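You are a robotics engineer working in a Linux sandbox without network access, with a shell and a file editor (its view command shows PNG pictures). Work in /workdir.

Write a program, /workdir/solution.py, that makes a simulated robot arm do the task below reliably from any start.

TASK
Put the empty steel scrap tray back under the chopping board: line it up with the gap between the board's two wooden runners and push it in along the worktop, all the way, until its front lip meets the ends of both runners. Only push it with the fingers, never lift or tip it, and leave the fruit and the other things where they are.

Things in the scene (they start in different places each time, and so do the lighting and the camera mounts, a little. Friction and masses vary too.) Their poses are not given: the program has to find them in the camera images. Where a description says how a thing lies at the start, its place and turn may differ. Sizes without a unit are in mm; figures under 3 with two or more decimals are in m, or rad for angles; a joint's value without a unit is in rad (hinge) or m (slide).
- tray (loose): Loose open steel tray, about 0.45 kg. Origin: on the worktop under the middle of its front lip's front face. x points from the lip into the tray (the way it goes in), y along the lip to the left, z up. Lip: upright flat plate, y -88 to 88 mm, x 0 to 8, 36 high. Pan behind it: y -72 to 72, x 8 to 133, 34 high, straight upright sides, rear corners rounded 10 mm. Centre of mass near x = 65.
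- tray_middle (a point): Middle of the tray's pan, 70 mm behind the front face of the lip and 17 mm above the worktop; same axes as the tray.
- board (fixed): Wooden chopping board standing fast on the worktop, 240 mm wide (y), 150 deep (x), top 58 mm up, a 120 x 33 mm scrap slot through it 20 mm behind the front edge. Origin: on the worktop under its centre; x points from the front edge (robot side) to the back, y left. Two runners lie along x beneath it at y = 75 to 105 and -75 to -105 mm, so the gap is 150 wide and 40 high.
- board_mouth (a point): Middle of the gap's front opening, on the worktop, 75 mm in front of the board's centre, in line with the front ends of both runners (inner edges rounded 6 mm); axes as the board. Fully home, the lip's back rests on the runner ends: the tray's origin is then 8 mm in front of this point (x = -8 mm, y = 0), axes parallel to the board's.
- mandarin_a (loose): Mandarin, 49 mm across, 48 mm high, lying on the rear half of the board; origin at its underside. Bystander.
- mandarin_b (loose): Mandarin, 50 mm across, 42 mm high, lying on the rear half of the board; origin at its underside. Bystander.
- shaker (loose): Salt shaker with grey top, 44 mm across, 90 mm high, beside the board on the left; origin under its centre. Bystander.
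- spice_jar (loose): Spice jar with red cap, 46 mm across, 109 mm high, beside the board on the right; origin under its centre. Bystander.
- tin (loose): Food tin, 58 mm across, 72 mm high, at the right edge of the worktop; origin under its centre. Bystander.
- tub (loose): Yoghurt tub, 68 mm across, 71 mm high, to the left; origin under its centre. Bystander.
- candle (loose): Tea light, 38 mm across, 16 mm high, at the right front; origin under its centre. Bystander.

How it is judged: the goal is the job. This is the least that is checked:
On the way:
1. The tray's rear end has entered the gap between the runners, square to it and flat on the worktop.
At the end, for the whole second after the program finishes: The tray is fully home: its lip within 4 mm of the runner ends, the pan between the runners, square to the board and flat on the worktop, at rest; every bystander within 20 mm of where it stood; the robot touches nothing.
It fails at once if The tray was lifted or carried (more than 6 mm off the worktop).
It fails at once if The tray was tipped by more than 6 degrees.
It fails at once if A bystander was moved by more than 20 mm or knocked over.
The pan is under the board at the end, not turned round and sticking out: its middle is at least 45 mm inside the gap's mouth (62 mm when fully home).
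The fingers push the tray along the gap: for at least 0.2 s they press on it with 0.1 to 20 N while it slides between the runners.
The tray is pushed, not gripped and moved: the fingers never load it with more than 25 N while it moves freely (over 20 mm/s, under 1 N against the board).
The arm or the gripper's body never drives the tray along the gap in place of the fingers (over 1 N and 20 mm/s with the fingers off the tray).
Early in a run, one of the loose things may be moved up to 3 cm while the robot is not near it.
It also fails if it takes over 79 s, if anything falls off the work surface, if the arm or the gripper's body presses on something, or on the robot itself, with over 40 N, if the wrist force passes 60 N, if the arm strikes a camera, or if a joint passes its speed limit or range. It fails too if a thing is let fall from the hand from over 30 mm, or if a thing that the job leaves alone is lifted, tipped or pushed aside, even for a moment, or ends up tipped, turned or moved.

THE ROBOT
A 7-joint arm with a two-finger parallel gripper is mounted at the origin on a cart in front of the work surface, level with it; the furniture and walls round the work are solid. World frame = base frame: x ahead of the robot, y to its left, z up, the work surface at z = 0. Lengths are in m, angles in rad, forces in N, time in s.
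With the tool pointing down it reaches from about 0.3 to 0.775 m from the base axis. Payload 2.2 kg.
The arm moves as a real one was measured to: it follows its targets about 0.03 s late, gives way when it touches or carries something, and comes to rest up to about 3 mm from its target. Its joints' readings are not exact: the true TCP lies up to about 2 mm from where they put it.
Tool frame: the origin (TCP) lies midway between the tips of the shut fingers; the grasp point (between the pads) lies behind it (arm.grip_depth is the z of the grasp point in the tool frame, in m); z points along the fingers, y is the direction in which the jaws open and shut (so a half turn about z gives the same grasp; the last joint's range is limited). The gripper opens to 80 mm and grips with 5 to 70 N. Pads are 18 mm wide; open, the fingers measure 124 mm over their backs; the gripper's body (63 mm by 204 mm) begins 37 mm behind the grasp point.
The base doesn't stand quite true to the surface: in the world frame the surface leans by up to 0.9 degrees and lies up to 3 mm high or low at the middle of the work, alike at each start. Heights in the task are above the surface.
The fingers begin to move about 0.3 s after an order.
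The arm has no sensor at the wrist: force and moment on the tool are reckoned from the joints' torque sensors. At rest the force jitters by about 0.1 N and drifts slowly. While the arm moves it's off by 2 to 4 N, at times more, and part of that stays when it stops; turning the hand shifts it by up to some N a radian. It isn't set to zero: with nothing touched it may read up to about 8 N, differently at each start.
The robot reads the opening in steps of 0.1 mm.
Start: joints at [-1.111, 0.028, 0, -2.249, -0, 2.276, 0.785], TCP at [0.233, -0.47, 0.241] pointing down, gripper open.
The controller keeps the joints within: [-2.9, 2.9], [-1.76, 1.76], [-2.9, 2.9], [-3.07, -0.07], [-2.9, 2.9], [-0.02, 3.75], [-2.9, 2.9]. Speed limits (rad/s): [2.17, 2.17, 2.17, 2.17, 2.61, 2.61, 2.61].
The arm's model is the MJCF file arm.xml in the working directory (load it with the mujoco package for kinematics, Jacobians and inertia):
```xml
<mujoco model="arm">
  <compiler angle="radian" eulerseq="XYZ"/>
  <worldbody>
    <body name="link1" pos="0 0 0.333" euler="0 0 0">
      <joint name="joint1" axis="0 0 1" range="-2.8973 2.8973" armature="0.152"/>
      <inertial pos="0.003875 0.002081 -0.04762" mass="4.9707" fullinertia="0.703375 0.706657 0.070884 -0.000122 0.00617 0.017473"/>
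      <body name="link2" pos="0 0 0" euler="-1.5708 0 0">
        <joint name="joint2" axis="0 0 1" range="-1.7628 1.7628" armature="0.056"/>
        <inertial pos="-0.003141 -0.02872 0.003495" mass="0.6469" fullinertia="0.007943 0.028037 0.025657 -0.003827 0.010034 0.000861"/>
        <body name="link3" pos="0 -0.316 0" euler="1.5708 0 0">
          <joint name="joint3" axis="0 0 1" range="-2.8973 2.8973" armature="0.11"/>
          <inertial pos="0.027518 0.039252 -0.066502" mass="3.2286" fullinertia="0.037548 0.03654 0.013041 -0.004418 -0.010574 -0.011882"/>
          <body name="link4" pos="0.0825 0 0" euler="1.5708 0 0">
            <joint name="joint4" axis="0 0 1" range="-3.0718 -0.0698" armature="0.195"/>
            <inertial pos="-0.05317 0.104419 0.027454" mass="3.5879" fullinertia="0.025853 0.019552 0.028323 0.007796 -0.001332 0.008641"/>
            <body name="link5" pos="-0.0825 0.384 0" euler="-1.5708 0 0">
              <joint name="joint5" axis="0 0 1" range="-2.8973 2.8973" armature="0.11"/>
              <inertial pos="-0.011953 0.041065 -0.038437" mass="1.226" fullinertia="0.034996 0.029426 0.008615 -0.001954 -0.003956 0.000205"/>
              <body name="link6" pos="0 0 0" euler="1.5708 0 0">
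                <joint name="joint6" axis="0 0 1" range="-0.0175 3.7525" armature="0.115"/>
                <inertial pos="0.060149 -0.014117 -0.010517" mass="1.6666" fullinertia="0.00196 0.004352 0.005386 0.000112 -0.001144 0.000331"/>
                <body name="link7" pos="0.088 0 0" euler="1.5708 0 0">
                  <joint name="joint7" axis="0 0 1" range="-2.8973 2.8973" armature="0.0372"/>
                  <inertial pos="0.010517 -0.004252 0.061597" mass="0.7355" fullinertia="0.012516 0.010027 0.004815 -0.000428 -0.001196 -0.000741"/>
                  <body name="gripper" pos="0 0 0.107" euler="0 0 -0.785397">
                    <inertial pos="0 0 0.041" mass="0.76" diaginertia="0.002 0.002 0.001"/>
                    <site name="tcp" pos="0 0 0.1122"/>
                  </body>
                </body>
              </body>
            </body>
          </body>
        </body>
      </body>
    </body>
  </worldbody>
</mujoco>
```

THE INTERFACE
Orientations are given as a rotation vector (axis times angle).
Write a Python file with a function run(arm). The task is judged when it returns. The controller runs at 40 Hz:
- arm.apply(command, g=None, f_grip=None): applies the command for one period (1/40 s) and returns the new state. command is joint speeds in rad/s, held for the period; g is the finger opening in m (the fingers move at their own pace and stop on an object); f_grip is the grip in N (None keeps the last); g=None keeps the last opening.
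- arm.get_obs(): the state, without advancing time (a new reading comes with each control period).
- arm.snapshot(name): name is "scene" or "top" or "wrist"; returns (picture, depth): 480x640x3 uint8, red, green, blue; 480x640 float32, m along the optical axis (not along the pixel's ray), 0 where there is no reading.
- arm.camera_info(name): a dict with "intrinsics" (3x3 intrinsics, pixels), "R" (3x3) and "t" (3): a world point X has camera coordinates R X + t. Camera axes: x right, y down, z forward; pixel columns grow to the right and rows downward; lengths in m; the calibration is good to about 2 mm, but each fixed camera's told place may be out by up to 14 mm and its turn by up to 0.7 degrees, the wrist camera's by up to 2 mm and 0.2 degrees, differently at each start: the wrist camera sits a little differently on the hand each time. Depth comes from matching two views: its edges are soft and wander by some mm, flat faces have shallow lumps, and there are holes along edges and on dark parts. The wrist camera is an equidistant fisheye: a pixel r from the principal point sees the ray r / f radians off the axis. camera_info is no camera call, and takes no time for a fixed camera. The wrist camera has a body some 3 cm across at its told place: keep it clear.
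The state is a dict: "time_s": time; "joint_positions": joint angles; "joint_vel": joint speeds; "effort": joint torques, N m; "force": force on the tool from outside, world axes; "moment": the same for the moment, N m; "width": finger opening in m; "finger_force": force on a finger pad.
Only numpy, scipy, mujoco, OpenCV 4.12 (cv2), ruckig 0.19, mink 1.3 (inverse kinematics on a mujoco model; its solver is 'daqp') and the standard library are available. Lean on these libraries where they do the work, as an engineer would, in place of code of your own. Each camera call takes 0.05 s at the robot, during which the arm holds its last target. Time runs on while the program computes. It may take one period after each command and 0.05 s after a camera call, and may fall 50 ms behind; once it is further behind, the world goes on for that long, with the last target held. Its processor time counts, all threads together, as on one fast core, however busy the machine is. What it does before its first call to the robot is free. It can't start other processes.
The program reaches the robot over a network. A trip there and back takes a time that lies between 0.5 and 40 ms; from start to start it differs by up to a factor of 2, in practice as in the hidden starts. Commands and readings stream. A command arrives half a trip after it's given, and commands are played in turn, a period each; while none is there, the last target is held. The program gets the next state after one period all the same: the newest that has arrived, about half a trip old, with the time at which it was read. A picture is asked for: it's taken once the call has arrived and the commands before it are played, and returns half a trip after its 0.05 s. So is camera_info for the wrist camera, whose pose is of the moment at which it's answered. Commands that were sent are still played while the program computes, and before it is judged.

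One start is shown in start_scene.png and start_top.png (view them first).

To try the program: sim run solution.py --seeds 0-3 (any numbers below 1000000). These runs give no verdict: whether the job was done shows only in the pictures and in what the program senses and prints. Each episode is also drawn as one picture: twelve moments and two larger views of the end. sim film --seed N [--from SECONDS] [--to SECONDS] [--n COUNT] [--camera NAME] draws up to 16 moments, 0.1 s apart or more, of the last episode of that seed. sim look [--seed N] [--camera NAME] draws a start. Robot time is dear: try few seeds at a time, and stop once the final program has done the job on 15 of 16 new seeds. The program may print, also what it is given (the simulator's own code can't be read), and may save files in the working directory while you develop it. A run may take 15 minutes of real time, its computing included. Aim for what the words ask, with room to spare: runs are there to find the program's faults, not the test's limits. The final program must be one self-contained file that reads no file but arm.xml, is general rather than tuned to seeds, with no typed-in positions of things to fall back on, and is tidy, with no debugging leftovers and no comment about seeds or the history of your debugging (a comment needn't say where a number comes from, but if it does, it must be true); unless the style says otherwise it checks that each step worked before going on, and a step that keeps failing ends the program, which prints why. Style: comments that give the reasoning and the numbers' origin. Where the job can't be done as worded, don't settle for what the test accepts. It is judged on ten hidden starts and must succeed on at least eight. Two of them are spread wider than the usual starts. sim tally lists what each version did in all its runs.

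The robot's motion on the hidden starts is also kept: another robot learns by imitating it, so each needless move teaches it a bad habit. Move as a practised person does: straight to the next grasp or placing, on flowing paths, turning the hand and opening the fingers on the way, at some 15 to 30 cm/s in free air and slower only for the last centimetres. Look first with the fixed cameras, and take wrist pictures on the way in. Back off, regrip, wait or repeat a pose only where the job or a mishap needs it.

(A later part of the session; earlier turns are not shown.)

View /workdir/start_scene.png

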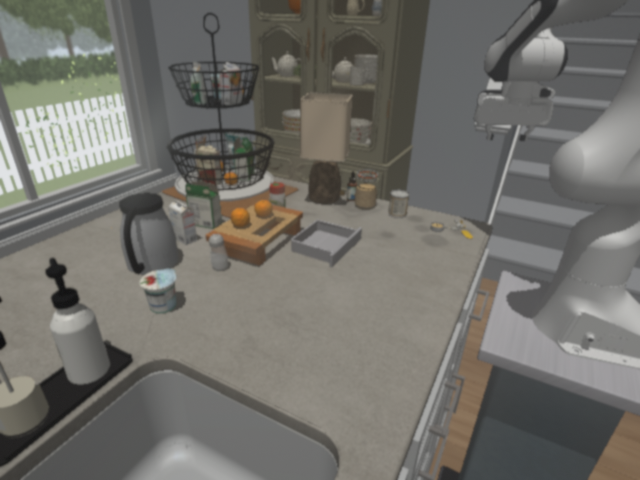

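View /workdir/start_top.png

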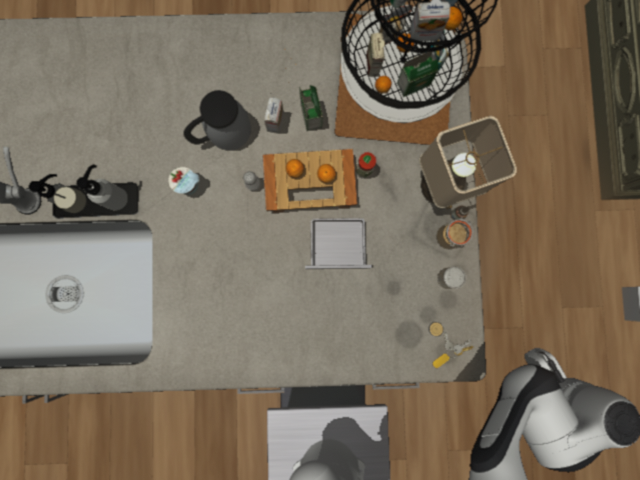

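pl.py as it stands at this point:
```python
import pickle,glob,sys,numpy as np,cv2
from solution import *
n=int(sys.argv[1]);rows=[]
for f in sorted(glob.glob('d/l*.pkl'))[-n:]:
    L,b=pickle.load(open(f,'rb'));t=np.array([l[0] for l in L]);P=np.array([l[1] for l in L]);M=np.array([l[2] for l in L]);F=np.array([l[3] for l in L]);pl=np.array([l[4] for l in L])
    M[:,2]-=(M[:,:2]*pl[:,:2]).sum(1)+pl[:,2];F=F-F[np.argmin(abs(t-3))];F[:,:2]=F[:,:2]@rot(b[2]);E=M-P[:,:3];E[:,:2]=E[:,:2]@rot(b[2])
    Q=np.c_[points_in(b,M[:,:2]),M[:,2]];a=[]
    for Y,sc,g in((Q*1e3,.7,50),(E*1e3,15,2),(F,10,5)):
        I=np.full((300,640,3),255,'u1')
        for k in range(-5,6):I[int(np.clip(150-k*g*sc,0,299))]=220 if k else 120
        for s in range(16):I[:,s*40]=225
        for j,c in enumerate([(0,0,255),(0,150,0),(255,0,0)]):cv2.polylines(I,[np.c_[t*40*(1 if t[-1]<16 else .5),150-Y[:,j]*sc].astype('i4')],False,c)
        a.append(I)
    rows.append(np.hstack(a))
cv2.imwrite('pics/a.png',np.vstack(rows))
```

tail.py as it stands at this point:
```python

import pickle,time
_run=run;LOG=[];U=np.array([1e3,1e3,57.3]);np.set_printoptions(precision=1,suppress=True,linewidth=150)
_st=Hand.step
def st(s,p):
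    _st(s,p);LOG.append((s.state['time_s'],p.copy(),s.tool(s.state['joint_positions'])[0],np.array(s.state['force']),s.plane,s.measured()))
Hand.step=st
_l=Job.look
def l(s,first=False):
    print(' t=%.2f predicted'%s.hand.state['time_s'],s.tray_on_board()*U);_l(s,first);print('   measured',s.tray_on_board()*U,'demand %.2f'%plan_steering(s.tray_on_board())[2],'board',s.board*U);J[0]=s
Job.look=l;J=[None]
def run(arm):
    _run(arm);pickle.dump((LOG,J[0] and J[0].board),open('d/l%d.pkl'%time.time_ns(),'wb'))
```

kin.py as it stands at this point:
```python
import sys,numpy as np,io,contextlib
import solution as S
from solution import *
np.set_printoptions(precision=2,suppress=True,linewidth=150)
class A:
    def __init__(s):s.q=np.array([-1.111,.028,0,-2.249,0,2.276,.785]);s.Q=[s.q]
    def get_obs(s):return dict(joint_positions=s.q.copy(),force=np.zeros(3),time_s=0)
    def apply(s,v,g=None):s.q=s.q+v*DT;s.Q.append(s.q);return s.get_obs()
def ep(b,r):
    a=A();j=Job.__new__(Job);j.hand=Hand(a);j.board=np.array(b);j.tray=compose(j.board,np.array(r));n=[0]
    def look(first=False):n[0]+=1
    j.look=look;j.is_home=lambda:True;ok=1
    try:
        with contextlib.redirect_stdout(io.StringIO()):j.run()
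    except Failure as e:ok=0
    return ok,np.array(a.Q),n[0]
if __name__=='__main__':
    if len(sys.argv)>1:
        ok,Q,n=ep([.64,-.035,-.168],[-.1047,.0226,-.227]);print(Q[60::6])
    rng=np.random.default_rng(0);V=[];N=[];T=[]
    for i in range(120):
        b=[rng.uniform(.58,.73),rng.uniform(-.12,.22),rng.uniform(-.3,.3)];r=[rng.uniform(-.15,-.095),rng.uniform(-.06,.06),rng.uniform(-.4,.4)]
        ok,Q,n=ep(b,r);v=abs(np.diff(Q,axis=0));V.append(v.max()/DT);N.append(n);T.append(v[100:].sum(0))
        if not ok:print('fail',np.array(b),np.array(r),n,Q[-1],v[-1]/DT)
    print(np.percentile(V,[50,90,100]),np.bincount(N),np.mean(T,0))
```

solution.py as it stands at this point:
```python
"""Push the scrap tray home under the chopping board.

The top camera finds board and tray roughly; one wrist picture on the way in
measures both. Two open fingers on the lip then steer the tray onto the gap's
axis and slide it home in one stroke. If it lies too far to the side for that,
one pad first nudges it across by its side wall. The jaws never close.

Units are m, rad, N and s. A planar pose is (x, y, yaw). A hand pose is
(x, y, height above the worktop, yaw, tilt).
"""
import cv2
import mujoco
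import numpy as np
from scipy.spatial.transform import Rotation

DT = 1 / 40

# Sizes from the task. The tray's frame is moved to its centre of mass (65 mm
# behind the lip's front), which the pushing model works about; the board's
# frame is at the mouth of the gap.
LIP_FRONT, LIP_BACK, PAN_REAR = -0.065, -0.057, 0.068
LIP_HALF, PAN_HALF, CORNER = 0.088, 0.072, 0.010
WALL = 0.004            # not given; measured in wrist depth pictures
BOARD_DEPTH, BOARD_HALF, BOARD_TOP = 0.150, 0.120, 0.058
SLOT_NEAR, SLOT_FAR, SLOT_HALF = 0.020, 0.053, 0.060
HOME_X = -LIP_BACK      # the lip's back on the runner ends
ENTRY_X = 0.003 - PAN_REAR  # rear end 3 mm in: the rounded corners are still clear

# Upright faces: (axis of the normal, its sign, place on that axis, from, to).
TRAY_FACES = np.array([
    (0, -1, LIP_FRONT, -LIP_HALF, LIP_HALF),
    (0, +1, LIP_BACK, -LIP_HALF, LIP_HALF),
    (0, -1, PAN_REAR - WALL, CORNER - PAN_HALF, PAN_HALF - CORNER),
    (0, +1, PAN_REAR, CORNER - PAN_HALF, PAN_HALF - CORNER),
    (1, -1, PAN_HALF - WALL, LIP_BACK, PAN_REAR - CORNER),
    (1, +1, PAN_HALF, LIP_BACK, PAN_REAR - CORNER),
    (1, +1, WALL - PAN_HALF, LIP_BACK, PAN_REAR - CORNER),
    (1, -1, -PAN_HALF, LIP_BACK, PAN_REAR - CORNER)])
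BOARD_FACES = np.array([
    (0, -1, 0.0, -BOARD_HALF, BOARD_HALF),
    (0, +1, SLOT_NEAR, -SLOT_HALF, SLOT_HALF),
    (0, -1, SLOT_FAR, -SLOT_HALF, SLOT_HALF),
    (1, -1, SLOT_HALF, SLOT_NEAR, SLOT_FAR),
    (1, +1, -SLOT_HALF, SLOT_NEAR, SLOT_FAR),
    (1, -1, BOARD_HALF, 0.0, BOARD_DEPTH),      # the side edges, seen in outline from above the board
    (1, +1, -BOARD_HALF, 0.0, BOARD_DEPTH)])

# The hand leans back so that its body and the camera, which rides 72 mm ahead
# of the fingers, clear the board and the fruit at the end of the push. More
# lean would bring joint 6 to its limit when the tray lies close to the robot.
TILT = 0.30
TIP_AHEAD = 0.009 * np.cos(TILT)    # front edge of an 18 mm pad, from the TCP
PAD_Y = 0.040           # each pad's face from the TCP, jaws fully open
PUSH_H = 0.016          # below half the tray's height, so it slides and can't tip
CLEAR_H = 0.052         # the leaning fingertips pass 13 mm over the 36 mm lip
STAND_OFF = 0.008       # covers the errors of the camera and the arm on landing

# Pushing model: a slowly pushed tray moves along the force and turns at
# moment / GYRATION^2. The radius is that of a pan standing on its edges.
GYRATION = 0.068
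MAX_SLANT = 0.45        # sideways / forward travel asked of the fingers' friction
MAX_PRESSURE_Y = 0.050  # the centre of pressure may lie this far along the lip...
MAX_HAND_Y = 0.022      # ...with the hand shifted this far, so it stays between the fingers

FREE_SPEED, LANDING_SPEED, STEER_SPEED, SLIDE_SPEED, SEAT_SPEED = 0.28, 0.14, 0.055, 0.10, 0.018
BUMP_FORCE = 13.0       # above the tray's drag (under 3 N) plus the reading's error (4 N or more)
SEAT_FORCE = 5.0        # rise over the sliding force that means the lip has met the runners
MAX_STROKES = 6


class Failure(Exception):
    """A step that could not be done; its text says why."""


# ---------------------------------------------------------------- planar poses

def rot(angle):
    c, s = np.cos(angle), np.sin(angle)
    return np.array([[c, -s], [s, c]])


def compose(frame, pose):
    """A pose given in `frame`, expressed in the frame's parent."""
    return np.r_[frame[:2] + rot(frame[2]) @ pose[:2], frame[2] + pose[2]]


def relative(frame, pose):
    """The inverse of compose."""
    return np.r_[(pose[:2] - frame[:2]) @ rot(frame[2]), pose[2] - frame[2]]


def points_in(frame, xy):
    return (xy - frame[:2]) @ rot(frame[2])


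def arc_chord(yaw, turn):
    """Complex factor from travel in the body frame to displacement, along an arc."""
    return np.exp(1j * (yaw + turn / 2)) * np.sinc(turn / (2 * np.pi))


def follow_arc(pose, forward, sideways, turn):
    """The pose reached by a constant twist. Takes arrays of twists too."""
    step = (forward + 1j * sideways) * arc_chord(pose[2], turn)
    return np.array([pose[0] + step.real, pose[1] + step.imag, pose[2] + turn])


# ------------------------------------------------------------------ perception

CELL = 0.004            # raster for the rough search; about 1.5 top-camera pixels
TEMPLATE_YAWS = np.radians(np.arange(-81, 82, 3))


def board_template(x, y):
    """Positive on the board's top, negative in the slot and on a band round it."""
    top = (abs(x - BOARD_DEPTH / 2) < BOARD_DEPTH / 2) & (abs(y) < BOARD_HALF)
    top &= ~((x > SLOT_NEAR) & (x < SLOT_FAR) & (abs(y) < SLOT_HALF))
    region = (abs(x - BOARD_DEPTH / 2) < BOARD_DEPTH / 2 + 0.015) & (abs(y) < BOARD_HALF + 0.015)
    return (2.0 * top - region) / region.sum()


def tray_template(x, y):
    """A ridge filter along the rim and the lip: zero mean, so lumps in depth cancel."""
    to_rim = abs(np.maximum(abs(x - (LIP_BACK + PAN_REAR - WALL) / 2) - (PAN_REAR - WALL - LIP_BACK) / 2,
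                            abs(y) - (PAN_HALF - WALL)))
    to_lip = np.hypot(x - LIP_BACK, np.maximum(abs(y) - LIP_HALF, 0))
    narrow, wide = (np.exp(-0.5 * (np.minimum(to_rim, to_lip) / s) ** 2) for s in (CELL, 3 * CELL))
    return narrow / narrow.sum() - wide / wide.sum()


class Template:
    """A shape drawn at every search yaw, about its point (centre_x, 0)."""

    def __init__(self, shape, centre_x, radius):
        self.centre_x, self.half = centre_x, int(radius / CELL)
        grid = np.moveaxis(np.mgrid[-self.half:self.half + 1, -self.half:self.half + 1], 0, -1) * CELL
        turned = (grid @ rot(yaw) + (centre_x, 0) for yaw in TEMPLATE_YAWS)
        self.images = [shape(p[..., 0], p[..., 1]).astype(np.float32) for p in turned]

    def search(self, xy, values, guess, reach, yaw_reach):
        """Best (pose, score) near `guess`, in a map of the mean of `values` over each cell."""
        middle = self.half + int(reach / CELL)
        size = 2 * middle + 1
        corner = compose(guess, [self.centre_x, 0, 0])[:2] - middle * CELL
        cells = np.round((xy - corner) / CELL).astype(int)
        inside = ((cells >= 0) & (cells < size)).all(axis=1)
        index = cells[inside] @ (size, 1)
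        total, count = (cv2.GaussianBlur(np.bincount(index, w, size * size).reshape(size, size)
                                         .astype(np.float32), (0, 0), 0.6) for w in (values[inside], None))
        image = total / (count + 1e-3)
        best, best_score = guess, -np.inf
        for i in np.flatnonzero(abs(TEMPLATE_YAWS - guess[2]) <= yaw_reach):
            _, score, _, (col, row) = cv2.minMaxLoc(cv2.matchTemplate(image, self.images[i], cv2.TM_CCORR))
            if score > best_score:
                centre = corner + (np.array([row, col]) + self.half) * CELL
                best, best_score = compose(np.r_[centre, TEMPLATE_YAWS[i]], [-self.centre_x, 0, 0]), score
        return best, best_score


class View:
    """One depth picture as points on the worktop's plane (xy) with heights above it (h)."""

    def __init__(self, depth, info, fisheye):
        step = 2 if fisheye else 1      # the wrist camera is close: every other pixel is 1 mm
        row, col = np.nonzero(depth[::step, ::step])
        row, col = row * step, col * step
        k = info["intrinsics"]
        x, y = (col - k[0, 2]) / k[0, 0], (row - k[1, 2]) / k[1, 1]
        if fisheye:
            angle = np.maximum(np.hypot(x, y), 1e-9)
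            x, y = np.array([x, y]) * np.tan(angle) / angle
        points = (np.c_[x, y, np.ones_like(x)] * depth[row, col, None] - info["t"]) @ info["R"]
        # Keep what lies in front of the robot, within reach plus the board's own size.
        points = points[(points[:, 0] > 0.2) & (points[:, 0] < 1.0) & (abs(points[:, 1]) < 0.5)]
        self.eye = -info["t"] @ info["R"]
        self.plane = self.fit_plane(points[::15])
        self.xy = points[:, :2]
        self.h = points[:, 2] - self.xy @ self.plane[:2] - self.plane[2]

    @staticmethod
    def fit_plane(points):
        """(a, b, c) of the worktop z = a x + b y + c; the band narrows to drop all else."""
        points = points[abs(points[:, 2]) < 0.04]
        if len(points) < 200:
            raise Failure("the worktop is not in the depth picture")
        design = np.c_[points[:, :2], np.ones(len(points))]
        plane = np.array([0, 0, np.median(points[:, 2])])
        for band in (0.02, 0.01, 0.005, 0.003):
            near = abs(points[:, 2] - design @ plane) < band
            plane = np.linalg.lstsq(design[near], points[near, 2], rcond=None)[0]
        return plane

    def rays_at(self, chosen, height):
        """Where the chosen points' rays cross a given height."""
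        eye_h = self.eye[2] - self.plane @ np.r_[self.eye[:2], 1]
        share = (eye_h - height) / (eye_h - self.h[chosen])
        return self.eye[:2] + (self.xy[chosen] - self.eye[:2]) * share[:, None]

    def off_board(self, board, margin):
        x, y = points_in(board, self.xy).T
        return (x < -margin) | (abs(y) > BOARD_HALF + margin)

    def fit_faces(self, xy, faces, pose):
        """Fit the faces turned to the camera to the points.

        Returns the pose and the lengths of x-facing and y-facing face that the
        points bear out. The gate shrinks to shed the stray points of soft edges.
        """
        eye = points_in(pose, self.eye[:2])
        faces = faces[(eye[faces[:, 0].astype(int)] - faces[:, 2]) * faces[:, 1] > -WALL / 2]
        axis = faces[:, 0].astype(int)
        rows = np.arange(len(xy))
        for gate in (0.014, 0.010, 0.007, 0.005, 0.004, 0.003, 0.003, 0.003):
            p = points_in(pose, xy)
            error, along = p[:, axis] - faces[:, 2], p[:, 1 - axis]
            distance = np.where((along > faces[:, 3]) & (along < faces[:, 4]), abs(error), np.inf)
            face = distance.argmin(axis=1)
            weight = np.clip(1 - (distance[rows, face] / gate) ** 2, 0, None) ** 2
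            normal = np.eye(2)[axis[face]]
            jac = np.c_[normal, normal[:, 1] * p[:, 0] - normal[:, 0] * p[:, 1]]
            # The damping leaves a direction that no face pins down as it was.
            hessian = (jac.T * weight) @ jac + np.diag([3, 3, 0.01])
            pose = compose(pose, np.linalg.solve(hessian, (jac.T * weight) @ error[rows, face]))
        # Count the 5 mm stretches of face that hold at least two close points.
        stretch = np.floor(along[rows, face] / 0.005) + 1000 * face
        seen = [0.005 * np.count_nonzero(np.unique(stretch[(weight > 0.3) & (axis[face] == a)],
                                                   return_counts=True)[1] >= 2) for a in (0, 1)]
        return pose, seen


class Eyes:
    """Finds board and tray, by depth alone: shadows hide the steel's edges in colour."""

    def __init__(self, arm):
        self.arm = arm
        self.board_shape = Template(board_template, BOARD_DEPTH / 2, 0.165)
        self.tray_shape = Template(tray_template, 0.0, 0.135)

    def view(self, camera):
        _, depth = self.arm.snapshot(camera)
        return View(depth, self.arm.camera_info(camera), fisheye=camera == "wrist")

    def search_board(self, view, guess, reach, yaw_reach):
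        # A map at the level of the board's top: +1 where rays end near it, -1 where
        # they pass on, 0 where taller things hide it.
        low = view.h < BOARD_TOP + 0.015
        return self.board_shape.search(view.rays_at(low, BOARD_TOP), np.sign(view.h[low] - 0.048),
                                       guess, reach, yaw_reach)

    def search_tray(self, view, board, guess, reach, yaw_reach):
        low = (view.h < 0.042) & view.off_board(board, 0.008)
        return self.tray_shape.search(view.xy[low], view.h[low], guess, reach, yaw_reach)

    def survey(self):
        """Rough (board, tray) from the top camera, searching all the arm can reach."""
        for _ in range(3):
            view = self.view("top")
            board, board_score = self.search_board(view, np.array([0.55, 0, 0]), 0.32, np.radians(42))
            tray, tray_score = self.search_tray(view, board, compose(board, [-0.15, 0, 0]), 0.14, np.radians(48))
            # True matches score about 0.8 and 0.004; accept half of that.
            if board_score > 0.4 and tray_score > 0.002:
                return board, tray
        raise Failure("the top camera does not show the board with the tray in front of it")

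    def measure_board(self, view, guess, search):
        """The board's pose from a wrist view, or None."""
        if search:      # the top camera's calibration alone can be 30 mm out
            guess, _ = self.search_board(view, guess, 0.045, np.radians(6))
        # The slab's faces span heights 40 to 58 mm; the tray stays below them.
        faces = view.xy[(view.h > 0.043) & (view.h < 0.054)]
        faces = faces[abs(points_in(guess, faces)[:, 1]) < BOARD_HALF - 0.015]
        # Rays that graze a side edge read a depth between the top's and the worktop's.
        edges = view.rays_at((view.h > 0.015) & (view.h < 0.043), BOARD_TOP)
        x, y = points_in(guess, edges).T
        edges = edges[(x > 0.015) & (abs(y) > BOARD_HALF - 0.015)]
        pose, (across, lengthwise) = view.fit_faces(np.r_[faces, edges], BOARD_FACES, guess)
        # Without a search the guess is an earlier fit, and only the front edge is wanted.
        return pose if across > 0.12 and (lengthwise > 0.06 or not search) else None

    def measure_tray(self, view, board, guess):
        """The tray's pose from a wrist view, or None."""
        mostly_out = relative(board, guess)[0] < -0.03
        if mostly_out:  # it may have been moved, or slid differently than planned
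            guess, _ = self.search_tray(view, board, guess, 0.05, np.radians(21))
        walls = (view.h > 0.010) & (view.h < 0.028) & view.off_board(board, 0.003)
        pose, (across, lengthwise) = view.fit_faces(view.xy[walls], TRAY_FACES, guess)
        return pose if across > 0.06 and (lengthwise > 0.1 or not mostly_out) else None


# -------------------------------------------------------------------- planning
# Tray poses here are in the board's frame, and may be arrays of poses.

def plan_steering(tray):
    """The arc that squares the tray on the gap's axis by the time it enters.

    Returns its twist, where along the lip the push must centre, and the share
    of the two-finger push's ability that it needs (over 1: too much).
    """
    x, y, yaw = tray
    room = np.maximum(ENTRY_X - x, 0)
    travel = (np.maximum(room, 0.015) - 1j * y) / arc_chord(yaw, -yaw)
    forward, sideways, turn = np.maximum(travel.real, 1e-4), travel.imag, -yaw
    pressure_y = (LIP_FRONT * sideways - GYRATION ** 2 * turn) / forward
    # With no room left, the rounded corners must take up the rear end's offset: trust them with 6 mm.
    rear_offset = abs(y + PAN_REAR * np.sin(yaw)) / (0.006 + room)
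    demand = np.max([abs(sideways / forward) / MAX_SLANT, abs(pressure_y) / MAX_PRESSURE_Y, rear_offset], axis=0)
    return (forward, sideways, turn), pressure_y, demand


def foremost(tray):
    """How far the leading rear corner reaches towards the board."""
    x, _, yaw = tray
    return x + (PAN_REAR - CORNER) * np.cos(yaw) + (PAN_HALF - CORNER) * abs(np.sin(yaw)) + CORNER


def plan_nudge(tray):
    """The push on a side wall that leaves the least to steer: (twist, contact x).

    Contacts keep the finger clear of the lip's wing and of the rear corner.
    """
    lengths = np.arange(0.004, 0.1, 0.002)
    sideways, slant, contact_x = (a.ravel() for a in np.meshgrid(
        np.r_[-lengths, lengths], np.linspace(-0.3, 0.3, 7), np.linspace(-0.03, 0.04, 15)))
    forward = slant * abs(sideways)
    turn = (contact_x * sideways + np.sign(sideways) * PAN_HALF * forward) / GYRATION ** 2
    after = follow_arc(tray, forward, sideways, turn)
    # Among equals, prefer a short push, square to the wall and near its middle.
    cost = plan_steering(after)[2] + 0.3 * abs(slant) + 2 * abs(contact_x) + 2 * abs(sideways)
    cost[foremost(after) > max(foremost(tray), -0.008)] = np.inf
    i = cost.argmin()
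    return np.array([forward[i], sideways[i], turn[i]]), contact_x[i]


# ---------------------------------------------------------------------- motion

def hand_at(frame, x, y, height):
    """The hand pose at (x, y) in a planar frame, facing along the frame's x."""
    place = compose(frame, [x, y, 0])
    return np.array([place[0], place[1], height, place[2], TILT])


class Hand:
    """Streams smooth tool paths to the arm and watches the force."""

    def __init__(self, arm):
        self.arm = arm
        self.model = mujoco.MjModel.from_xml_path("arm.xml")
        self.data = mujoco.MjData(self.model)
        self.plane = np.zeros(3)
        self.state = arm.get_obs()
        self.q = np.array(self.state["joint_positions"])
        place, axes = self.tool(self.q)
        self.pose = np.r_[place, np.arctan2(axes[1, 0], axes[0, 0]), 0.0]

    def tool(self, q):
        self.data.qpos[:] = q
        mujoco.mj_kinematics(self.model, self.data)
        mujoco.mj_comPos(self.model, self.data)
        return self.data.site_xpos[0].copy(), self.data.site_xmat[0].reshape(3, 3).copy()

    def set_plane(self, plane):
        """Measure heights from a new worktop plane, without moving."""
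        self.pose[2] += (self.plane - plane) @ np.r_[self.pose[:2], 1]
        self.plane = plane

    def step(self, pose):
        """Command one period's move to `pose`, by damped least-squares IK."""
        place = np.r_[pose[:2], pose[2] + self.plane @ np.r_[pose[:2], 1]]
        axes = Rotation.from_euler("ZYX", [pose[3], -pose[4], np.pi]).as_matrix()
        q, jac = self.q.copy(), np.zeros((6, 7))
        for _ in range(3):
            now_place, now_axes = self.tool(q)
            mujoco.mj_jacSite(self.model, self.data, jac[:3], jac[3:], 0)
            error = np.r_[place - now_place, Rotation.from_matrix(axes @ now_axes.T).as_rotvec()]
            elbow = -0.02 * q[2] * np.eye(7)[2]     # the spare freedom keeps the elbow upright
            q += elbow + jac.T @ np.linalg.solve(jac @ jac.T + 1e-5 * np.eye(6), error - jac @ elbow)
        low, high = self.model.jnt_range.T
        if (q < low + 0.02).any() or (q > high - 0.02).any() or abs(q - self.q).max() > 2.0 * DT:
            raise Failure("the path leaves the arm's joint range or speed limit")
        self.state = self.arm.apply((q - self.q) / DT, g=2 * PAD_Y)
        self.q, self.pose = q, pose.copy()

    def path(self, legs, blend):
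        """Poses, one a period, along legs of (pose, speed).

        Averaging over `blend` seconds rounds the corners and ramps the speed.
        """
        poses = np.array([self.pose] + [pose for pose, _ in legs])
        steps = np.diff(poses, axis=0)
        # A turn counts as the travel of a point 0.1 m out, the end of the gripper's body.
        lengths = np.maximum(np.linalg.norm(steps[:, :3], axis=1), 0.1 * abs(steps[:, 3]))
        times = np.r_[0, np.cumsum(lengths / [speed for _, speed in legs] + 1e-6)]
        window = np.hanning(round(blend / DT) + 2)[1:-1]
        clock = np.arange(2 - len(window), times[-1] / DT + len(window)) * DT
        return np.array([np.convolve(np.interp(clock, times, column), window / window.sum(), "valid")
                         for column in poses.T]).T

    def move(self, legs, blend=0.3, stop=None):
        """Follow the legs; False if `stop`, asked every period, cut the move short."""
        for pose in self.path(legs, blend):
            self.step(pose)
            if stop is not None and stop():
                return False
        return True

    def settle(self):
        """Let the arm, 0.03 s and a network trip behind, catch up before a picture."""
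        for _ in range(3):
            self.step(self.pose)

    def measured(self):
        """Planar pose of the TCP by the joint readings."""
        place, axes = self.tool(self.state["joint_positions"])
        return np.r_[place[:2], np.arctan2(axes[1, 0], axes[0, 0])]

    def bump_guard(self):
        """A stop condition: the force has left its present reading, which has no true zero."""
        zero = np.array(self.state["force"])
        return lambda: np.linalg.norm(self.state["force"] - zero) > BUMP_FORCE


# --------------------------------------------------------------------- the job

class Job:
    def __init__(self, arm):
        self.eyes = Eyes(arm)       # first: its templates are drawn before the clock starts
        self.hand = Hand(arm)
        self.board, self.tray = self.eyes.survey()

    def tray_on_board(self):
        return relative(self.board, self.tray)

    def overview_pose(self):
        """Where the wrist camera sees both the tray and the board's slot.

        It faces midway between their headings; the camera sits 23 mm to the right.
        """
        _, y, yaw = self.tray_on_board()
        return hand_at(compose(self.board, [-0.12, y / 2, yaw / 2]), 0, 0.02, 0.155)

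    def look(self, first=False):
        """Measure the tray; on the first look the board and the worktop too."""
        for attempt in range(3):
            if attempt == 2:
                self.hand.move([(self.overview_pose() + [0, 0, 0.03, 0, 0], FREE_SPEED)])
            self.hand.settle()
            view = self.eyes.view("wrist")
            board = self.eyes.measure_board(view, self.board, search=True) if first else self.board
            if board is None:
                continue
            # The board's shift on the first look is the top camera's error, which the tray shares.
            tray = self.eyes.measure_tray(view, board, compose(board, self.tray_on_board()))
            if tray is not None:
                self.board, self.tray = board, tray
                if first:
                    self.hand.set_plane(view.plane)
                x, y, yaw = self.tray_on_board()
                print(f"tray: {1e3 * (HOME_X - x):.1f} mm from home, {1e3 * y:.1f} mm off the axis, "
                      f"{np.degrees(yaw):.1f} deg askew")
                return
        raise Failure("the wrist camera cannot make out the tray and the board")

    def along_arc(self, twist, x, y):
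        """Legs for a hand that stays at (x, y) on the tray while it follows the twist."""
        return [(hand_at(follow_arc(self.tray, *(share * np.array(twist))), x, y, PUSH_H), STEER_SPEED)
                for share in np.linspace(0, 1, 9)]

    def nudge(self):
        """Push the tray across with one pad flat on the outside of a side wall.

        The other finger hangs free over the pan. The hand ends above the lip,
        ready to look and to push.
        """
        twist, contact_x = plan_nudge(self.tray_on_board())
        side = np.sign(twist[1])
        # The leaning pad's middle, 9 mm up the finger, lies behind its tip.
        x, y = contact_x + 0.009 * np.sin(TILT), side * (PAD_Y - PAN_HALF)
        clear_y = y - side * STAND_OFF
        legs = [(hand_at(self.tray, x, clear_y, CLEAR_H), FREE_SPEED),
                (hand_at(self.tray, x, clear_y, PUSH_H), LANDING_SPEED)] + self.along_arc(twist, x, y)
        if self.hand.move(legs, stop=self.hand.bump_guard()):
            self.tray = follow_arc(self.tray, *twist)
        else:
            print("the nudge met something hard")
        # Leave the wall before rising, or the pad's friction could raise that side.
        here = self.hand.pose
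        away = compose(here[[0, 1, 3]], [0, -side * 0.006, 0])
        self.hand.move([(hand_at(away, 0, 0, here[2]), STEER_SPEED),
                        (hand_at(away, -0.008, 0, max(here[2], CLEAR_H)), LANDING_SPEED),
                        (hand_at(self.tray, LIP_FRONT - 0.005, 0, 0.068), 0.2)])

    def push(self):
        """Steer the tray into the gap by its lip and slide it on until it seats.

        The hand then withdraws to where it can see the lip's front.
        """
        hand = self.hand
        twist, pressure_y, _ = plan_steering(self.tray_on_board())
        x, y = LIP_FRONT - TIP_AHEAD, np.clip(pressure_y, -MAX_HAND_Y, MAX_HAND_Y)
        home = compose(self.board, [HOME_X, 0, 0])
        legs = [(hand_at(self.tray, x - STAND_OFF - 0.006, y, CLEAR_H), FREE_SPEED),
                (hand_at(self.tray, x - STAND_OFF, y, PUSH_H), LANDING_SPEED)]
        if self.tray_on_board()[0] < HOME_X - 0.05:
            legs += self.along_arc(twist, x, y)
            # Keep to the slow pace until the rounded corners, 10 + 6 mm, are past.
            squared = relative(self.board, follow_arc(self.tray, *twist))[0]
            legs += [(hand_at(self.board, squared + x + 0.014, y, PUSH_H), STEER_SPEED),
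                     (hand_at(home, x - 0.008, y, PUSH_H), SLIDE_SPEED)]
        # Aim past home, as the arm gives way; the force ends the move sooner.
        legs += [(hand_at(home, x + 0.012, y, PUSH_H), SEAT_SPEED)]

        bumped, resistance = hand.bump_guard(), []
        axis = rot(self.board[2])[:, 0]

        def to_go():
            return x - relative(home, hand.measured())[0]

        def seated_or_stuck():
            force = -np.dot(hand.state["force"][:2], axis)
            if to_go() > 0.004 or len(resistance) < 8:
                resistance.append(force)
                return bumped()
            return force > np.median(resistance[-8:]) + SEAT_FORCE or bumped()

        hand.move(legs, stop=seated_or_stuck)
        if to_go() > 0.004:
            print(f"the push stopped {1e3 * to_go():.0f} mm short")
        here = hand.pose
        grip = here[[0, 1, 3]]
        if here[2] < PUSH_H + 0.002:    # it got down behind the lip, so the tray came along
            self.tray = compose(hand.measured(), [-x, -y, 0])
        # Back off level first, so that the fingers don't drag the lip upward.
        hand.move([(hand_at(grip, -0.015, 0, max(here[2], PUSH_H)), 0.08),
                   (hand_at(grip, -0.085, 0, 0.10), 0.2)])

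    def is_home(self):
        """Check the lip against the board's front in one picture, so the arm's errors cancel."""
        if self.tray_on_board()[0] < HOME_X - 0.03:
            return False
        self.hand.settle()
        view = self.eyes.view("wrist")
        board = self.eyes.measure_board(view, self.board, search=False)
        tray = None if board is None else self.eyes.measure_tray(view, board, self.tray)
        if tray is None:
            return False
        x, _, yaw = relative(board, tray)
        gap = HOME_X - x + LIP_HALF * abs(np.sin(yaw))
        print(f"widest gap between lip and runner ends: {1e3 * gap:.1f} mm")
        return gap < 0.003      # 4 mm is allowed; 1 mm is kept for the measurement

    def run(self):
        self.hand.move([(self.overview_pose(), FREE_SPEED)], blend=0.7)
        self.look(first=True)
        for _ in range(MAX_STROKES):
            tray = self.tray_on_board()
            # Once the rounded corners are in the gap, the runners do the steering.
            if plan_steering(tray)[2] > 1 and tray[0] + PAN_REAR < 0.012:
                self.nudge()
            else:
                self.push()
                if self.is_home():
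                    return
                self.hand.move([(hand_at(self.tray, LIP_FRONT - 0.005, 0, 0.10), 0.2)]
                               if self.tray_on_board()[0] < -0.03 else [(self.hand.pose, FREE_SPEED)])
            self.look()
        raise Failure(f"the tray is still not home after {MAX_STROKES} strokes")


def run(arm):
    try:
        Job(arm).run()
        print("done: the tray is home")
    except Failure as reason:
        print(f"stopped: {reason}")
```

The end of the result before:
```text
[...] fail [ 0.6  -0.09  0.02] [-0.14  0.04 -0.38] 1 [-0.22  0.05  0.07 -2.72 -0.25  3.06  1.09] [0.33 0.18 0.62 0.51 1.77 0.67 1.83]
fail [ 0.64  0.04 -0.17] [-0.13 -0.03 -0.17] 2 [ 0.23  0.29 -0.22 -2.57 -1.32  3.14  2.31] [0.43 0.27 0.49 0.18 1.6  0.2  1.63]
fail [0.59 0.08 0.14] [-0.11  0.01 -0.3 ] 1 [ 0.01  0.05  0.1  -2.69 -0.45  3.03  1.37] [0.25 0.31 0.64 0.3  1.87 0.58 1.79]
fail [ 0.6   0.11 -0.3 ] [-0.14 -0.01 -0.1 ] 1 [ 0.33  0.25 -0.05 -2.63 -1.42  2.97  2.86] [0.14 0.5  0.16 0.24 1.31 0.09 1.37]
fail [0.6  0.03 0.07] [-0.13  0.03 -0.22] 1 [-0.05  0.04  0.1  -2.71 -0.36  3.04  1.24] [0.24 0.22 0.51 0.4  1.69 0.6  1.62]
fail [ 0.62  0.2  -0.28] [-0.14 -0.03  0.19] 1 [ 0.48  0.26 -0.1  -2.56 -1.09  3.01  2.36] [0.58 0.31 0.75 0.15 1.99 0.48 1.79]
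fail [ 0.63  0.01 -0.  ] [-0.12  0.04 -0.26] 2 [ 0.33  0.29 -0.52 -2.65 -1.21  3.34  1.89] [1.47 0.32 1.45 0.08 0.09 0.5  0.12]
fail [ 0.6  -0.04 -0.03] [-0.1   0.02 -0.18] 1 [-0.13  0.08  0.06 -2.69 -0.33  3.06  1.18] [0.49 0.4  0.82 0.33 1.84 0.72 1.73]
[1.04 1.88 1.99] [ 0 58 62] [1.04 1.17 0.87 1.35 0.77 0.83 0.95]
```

```bash
cd /workdir; python - <<'E'
s=open('solution.py').read()
def R(a,b):
    global s
    assert a in s,a
    s=s.replace(a,b)
R("import mujoco\nimport numpy as np\nfrom scipy.spatial.transform import Rotation","import mink\nimport mujoco\nimport numpy as np")
a=s.index("        self.model = mujoco.MjModel");b=s.index("    def set_plane")
s=s[:a]+'''        model = mujoco.MjModel.from_xml_path("arm.xml")
        # Turn the TCP's site so that it is level, x ahead and z up, when the hand leans by TILT.
        model.site("tcp").quat = mink.SO3.from_rpy_radians(np.pi, -TILT, 0).inverse().wxyz
        model.site("tcp").sameframe = 0
        self.commanded, self.sensed = mink.Configuration(model), mink.Configuration(model)
        self.limits = [mink.ConfigurationLimit(model, min_distance_from_limits=0.02),
                       mink.VelocityLimit(model, {f"joint{i}": 1.7 for i in range(1, 8)})]  # limits are 2.17 and up
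        # High over the tray the upper arm is upright and the forearm in line with the
        # hand, so a sideways roll would flip the wrist. Roll is therefore a soft goal,
        # traded against keeping joints 3 and 5 at zero; down at the tray it is nearly met.
        self.reach = mink.FrameTask("tcp", "site", position_cost=2000.0, orientation_cost=[6.0, 300.0, 300.0])
        self.posture = mink.PostureTask(model, cost=[0, 0, 1.0, 0, 1.5, 0, 0])
        self.posture.set_target(np.zeros(7))
        self.plane = np.zeros(3)
        self.state = arm.get_obs()
        self.commanded.update(np.array(self.state["joint_positions"]))
        place, yaw = self.tool(self.commanded)
        self.pose = np.r_[place, yaw, 0.0]

    @staticmethod
    def tool(configuration):
        """The TCP's position, and its heading: square to the line of the jaws."""
        frame = configuration.get_transform_frame_to_world("tcp", "site")
        jaws = frame.rotation().as_matrix()[:, 1]
        return frame.translation(), np.arctan2(-jaws[0], jaws[1])

'''+s[b:]
a=s.index('        """Command one period');b=s.index("    def path(")
s=s[:a]+'''        """Command one period's move to `pose`."""
        place = np.r_[pose[:2], pose[2] + self.plane @ np.r_[pose[:2], 1]]
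        axes = mink.SO3.from_rpy_radians(0, TILT - pose[4], pose[3])
        self.reach.set_target(mink.SE3.from_rotation_and_translation(axes, place))
        speeds = mink.solve_ik(self.commanded, [self.reach, self.posture], DT, "daqp", damping=2.0, limits=self.limits)
        self.commanded.integrate_inplace(speeds, DT)
        if np.linalg.norm(self.tool(self.commanded)[0] - place) > 0.003:
            raise Failure("the path leaves the arm's reach")
        self.state = self.arm.apply(speeds, g=2 * PAD_Y)
        self.pose = pose.copy()

'''+s[b:]
R('''        place, axes = self.tool(self.state["joint_positions"])
        return np.r_[place[:2], np.arctan2(axes[1, 0], axes[0, 0])]''','''        self.sensed.update(np.array(self.state["joint_positions"]))
        place, yaw = self.tool(self.sensed)
        return np.r_[place[:2], yaw]''')
R("blend=0.3,","blend=0.4,")
open('solution.py','w').write(s)
s=open('tail.py').read()
R("_st(s,p);LOG","_st(s,p);s.measured();LOG")
R("s.tool(s.state['joint_positions'])[0]","s.tool(s.sensed)[0].copy()")
open('tail.py','w').write(s)
s=open('kin.py').read()
R("def ep(b,r):","""ER=[];_s=Hand.step
def st(s,p):
    _s(s,p);f=s.commanded.get_transform_frame_to_world('tcp','site');pl,y=s.tool(s.commanded)
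    if p[2]<.02:ER.append([np.linalg.norm(pl-p[:3])*1e3,abs(y-p[3])*57,abs(f.rotation().as_matrix()[2,1])*57])
Hand.step=st
def ep(b,r):""")
s+="    print(np.percentile(ER,[50,95,100],axis=0))\n"
open('kin.py','w').write(s)
E
time OMP_NUM_THREADS=1 python kin.py 1
```

```text
[[-0.51 -0.16  0.06 -2.68 -0.04  2.69  1.01]
 [-0.43 -0.13  0.07 -2.68 -0.06  2.74  1.06]
 [-0.35 -0.09  0.08 -2.67 -0.09  2.78  1.12]
 [-0.27 -0.04  0.08 -2.64 -0.12  2.83  1.17]
 [-0.17  0.01  0.05 -2.6  -0.16  2.87  1.22]
 [-0.04  0.07 -0.01 -2.56 -0.18  2.9   1.26]
 [ 0.08  0.11 -0.09 -2.52 -0.19  2.92  1.27]
 [ 0.16  0.13 -0.14 -2.5  -0.17  2.93  1.26]
 [ 0.19  0.13 -0.17 -2.5  -0.16  2.93  1.26]
 [ 0.2   0.14 -0.18 -2.5  -0.16  2.93  1.26]
 [ 0.24  0.16 -0.21 -2.54 -0.17  2.99  1.29]
 [ 0.37  0.21 -0.31 -2.6  -0.13  3.1   1.33]
 [ 0.52  0.3  -0.4  -2.64 -0.02  3.2   1.33]
 [ 0.54  0.39 -0.38 -2.65  0.03  3.28  1.35]
 [ 0.5   0.46 -0.34 -2.62  0.04  3.31  1.35]
 [ 0.47  0.49 -0.31 -2.6   0.04  3.32  1.34]
 [ 0.42  0.49 -0.29 -2.58  0.03  3.32  1.31]
 [ 0.37  0.49 -0.26 -2.57  0.03  3.32  1.25]
 [ 0.31  0.49 -0.23 -2.56  0.02  3.32  1.19]
 [ 0.26  0.5  -0.2  -2.55  0.02  3.32  1.13]
 [ 0.2   0.5  -0.16 -2.54  0.01  3.32  1.08]
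 [ 0.15  0.5  -0.13 -2.52  0.01  3.31  1.02]
 [ 0.11  0.51 -0.11 -2.5   0.01  3.31  0.98]
 [ 0.09  0.52 -0.1  -2.48  0.01  3.29  0.96]
 [ 0.09  0.53 -0.09 -2.44  0.01  3.27  0.96]
 [ 0.08  0.55 -0.09 -2.4   0.    3.24  0.96]
 [ 0.07  0.57 -0.08 -2.35  0.    3.21  0.95]
 [ 0.06  0.59 -0.08 -2.3  -0.    3.18  0.95]
 [ 0.05  0.61 -0.07 -2.25 -0.    3.15  0.95]
 [ 0.04  0.63 -0.07 -2.2  -0.    3.12  0.94]
 [ 0.03  0.65 -0.07 -2.15 -0.    3.1   0.94]
 [ 0.03  0.66 -0.07 -2.12 -0.01  3.08  0.94]
 [ 0.02  0.67 -0.06 -2.11 -0.01  3.08  0.94]
 [ 0.02  0.67 -0.06 -2.1  -0.01  3.07  0.94]
 [ 0.02  0.68 -0.06 -2.09 -0.01  3.07  0.94]
 [ 0.02  0.68 -0.06 -2.08 -0.01  3.06  0.94]
 [ 0.02  0.69 -0.06 -2.07 -0.01  3.06  0.94]
 [ 0.02  0.69 -0.06 -2.06 -0.01  3.05  0.94]
 [ 0.02  0.69 -0.06 -2.06 -0.01  3.05  0.94]
 [ 0.02  0.7  -0.06 -2.06 -0.01  3.05  0.94]
 [ 0.02  0.69 -0.06 -2.06 -0.01  3.05  0.94]
 [ 0.02  0.68 -0.06 -2.09 -0.01  3.07  0.94]
 [ 0.03  0.62 -0.07 -2.16 -0.01  3.08  0.94]
 [ 0.04  0.53 -0.08 -2.25 -0.01  3.08  0.94]
 [ 0.06  0.44 -0.09 -2.33 -0.01  3.06  0.95]
 [ 0.07  0.36 -0.1  -2.4  -0.02  3.05  0.96]
 [ 0.08  0.33 -0.1  -2.42 -0.02  3.04  0.96]]
[0.86 1.28 1.7 ] [ 0 56 64] [1.   1.33 0.61 1.57 0.28 0.95 0.66]
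[[0.   0.   0.31]
 [0.01 0.   0.86]
 [0.09 0.   1.46]]

real	0m19.266s
user	0m18.966s
sys	0m0.181s
```

```bash
cd /workdir; cat solution.py tail.py > probe.py; cat >> probe.py <<'E'
ENTRY_X-=0.005
def pr(s):
    s.hand.move([(s.overview_pose(), FREE_SPEED)], blend=0.7);s.look(first=True)
    twist,py,_=plan_steering(s.tray_on_board());print('slant %.2f pressure %.0f'%(twist[1]/twist[0],py*1e3))
    x,y=LIP_FRONT-TIP_AHEAD,np.clip(py,-MAX_HAND_Y,MAX_HAND_Y)
    s.hand.move([(hand_at(s.tray,x-.014,y,CLEAR_H),FREE_SPEED),(hand_at(s.tray,x-.008,y,PUSH_H),LANDING_SPEED)]+s.along_arc(twist,x,y),stop=s.hand.bump_guard())
    s.tray=follow_arc(s.tray,*twist)
    s.hand.move([(hand_at(s.tray,x-.015,y,PUSH_H),.08),(hand_at(s.tray,x-.015,y,.06),.15),(hand_at(s.tray,x+.02,0,.1),.15)]);s.look()
Job.run=pr
E
sim run probe.py --seeds 1-5
```

```text
seed 1: ran (8.37 s, 0.3 s of it while the program computed)
  peaks (forces smoothed over 0.04 s; joint_speed as a share of its limit): {'wrist_N': 2.39, 'joint_speed': 0.36}
  printed:
     t=3.34 predicted [-110.9   -8.3   -6. ]
    tray: 165.2 mm from home, -15.8 mm off the axis, -2.5 deg askew
       measured [-108.2  -15.8   -2.5] demand 0.98 board [617.3 174.1  10.2]
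    slant 0.44 pressure -34
     t=6.90 predicted [-70.  -0.   0.]
    tray: 127.3 mm from home, -1.6 mm off the axis, -0.2 deg askew
       measured [-70.3  -1.6  -0.2] demand 0.29 board [617.3 174.1  10.2]
    done: the tray is home
seed 2: ran (8.19 s, 0.42 s of it while the program computed)
  peaks (forces smoothed over 0.04 s; joint_speed as a share of its limit): {'wrist_N': 2.44, 'joint_speed': 0.48}
  printed:
     t=3.05 predicted [-105.7   27.3  -15. ]
    tray: 161.6 mm from home, 22.8 mm off the axis, -12.8 deg askew
       measured [-104.6   22.8  -12.8] demand 1.13 board [639.9 -34.9  -9.6]
    slant -0.51 pressure 5
     t=6.68 predicted [-70.   0.   0.]
    tray: 128.0 mm from home, 0.0 mm off the axis, -0.4 deg askew
       measured [-71.    0.   -0.4] demand 0.06 board [639.9 -34.9  -9.6]
    done: the tray is home
seed 3: ran (8.02 s, 0.29 s of it while the program computed)
  peaks (forces smoothed over 0.04 s; joint_speed as a share of its limit): {'wrist_N': 2.41, 'joint_speed': 0.36}
  printed:
     t=2.95 predicted [-114.  -28.   -6.]
    tray: 170.6 mm from home, -21.4 mm off the axis, -9.8 deg askew
       measured [-113.6  -21.4   -9.8] demand 1.34 board [653.6  16.2   2. ]
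    slant 0.60 pressure -58
     t=6.59 predicted [-70.  -0.   0.]
    tray: 126.8 mm from home, -2.7 mm off the axis, -0.3 deg askew
       measured [-69.8  -2.7  -0.3] demand 0.52 board [653.6  16.2   2. ]
    done: the tray is home
seed 4: ran (8.02 s, 0.28 s of it while the program computed)
  peaks (forces smoothed over 0.04 s; joint_speed as a share of its limit): {'wrist_N': 2.42, 'joint_speed': 0.44}
  printed:
     t=3.12 predicted [-105.5  -25.3   -9. ]
    tray: 159.8 mm from home, -30.7 mm off the axis, -9.1 deg askew
       measured [-102.8  -30.7   -9.1] demand 2.44 board [688.4  31.3  -9.6]
    slant 1.10 pressure -96
     t=6.60 predicted [-70.  -0.   0.]
    tray: 123.0 mm from home, -7.3 mm off the axis, -3.4 deg askew
       measured [-66.   -7.3  -3.4] demand 1.88 board [688.4  31.3  -9.6]
    done: the tray is home
seed 5: ran (8.2 s)
  peaks (forces smoothed over 0.04 s; joint_speed as a share of its limit): {'wrist_N': 2.39, 'joint_speed': 0.46}
  printed:
     t=3.15 predicted [-114.   -36.4  -12. ]
    tray: 173.3 mm from home, -33.8 mm off the axis, -12.7 deg askew
       measured [-116.3  -33.8  -12.7] demand 2.03 board [691.8  92.9  -4.9]
    slant 0.91 pressure -84
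     t=6.78 predicted [-70.   0.   0.]
    tray: 123.1 mm from home, -4.9 mm off the axis, -2.9 deg askew
       measured [-66.1  -4.9  -2.9] demand 1.38 board [691.8  92.9  -4.9]
    done: the tray is home
seed 1 drawn, picture: /workdir/pics/film_19_1.png
seed 2 drawn, picture: /workdir/pics/film_19_2.png
seed 3 drawn, picture: /workdir/pics/film_19_3.png
seed 4 drawn, picture: /workdir/pics/film_19_4.png
seed 5 drawn, picture: /workdir/pics/film_19_5.png
5 run
```

```bash
cd /workdir; python - <<'E'
s=open('solution.py').read()
def R(a,b):
    global s
    assert a in s,a
    s=s.replace(a,b)
R("MAX_SLANT = 0.45        # sideways / forward travel asked of the fingers' friction","MAX_SLANT = 0.5         # sideways / forward travel; up to here the tray follows within about 2 mm")
R('''    def look(self, first=False):
        """Measure the tray; on the first look the board and the worktop too."""''','''    def look(self, overview):
        """Measure the tray; from the overview pose, the board and the worktop too."""''')
R("search=True) if first else","search=True) if overview else")
R("                if first:\n","                if overview:\n")
R("# The board's shift on the first look is the top camera's error, which the tray shares.","# Any shift of the board is the earlier measurement's error, which the tray shares.")
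a=s.index("    def run(self):");b=s.index("def run(arm)")
s=s[:a]+'''    def size_up(self):
        self.hand.move([(self.overview_pose(), FREE_SPEED)], blend=0.7)
        self.look(overview=True)

    def run(self):
        self.size_up()
        for _ in range(MAX_STROKES):
            tray = self.tray_on_board()
            # Once the rounded corners are in the gap, the runners do the steering.
            if plan_steering(tray)[2] > 1 and tray[0] + PAN_REAR < 0.012:
                self.nudge()
                self.look(overview=False)
            else:
                self.push()
                if self.is_home():
                    return
                self.size_up()
        raise Failure(f"the tray is still not home after {MAX_STROKES} strokes")


'''+s[b:]
R('''        here = hand.pose
        grip = here[[0, 1, 3]]
''','''        here = hand.pose
        place = here[[0, 1, 3]]
''')
R("hand_at(grip, -0.015, 0, max(here[2], PUSH_H))","hand_at(place, -0.015, 0, here[2])")
R("hand_at(grip, -0.085","hand_at(place, -0.085")
open('solution.py','w').write(s)
s=open('tail.py').read()
s=s.replace("def l(s,first=False)","def l(s,overview)").replace("_l(s,first)","_l(s,overview)")
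open('tail.py','w').write(s)
E
sed -i 's/look(first=False)/look(overview)/' kin.py
cat solution.py tail.py > jam.py; cat >> jam.py <<'E'
_p=Job.push;C=[0]
def p(s):
    C[0]+=1
    if C[0]==1:
        if s.board[1]>.1: s.board=compose(s.board,[0,-.018,0]);print('inject board y')
        elif s.board[1]>0: s.board=compose(s.board,[-.025,0,0]);print('inject board x')
        else: s.tray=compose(s.tray,[.02,0,0]);print('inject tray x')
    _p(s)
Job.push=p
E
sim run jam.py --seeds 0-2; python pl.py 3
```

```text
seed 0: ran (17.66 s, 0.2 s of it while the program computed)
  peaks (forces smoothed over 0.04 s; joint_speed as a share of its limit): {'wrist_N': 15.86, 'joint_speed': 0.47}
  printed:
     t=3.14 predicted [-103.7  -19.3   12. ]
    tray: 159.6 mm from home, -12.6 mm off the axis, 11.2 deg askew
       measured [-102.6  -12.6   11.2] demand 0.46 board [694.3  38.4  -4. ]
    inject board x
     t=9.70 predicted [68.6 -0.3 -0.2]
    tray: 0.6 mm from home, -0.3 mm off the axis, -0.7 deg askew
       measured [56.4 -0.3 -0.7] demand 0.19 board [694.1  38.5  -4. ]
    the push stopped 10 mm short
     t=12.86 predicted [56.4 -0.3 -0.7]
    tray: 7.3 mm from home, -0.2 mm off the axis, 1.6 deg askew
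       measured [49.7 -0.2  1.6] demand 0.28 board [694.1  39.1  -4.1]
    widest gap between lip and runner ends: -0.5 mm
    done: the tray is home
seed 1: ran (16.12 s, 0.22 s of it while the program computed)
  peaks (forces smoothed over 0.04 s; joint_speed as a share of its limit): {'wrist_N': 10.17, 'joint_speed': 0.46}
  printed:
     t=3.34 predicted [-110.9   -8.3   -6. ]
    tray: 165.2 mm from home, -15.8 mm off the axis, -2.5 deg askew
       measured [-108.2  -15.8   -2.5] demand 0.78 board [617.3 174.   10.2]
    inject board y
    the push stopped 122 mm short
     t=7.65 predicted [-64.9  -0.6  -0.3]
    tray: 123.9 mm from home, -17.7 mm off the axis, -0.5 deg askew
       measured [-66.9 -17.7  -0.5] demand 2.38 board [617.3 173.8  10.4]
     t=10.62 predicted [-68.6   0.3   0.2]
    tray: 124.7 mm from home, 1.4 mm off the axis, 0.4 deg askew
       measured [-67.7   1.4   0.4] demand 0.21 board [617.3 173.8  10.4]
    widest gap between lip and runner ends: -0.3 mm
    done: the tray is home
seed 2: ran (15.14 s, 0.26 s of it while the program computed)
  peaks (forces smoothed over 0.04 s; joint_speed as a share of its limit): {'wrist_N': 27.83, 'joint_speed': 0.47}
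  printed:
     t=2.93 predicted [-105.7   27.3  -15. ]
    tray: 161.5 mm from home, 22.7 mm off the axis, -12.8 deg askew
       measured [-104.5   22.7  -12.8] demand 0.87 board [639.9 -34.9  -9.5]
    inject tray x
    the push stopped 154 mm short
     t=6.20 predicted [-85.   18.3 -12.8]
    tray: 156.0 mm from home, 24.3 mm off the axis, -11.4 deg askew
       measured [-99.   24.3 -11.4] demand 1.15 board [639.9 -35.4  -9.5]
     t=9.16 predicted [-103.8    0.7   -0.3]
    tray: 157.5 mm from home, -0.6 mm off the axis, 0.6 deg askew
       measured [-100.5   -0.6    0.6] demand 0.03 board [639.9 -35.4  -9.5]
    widest gap between lip and runner ends: -0.0 mm
    done: the tray is home
seed 0 drawn, picture: /workdir/pics/film_22_0.png
seed 1 drawn, picture: /workdir/pics/film_22_1.png
seed 2 drawn, picture: /workdir/pics/film_22_2.png
3 run
```

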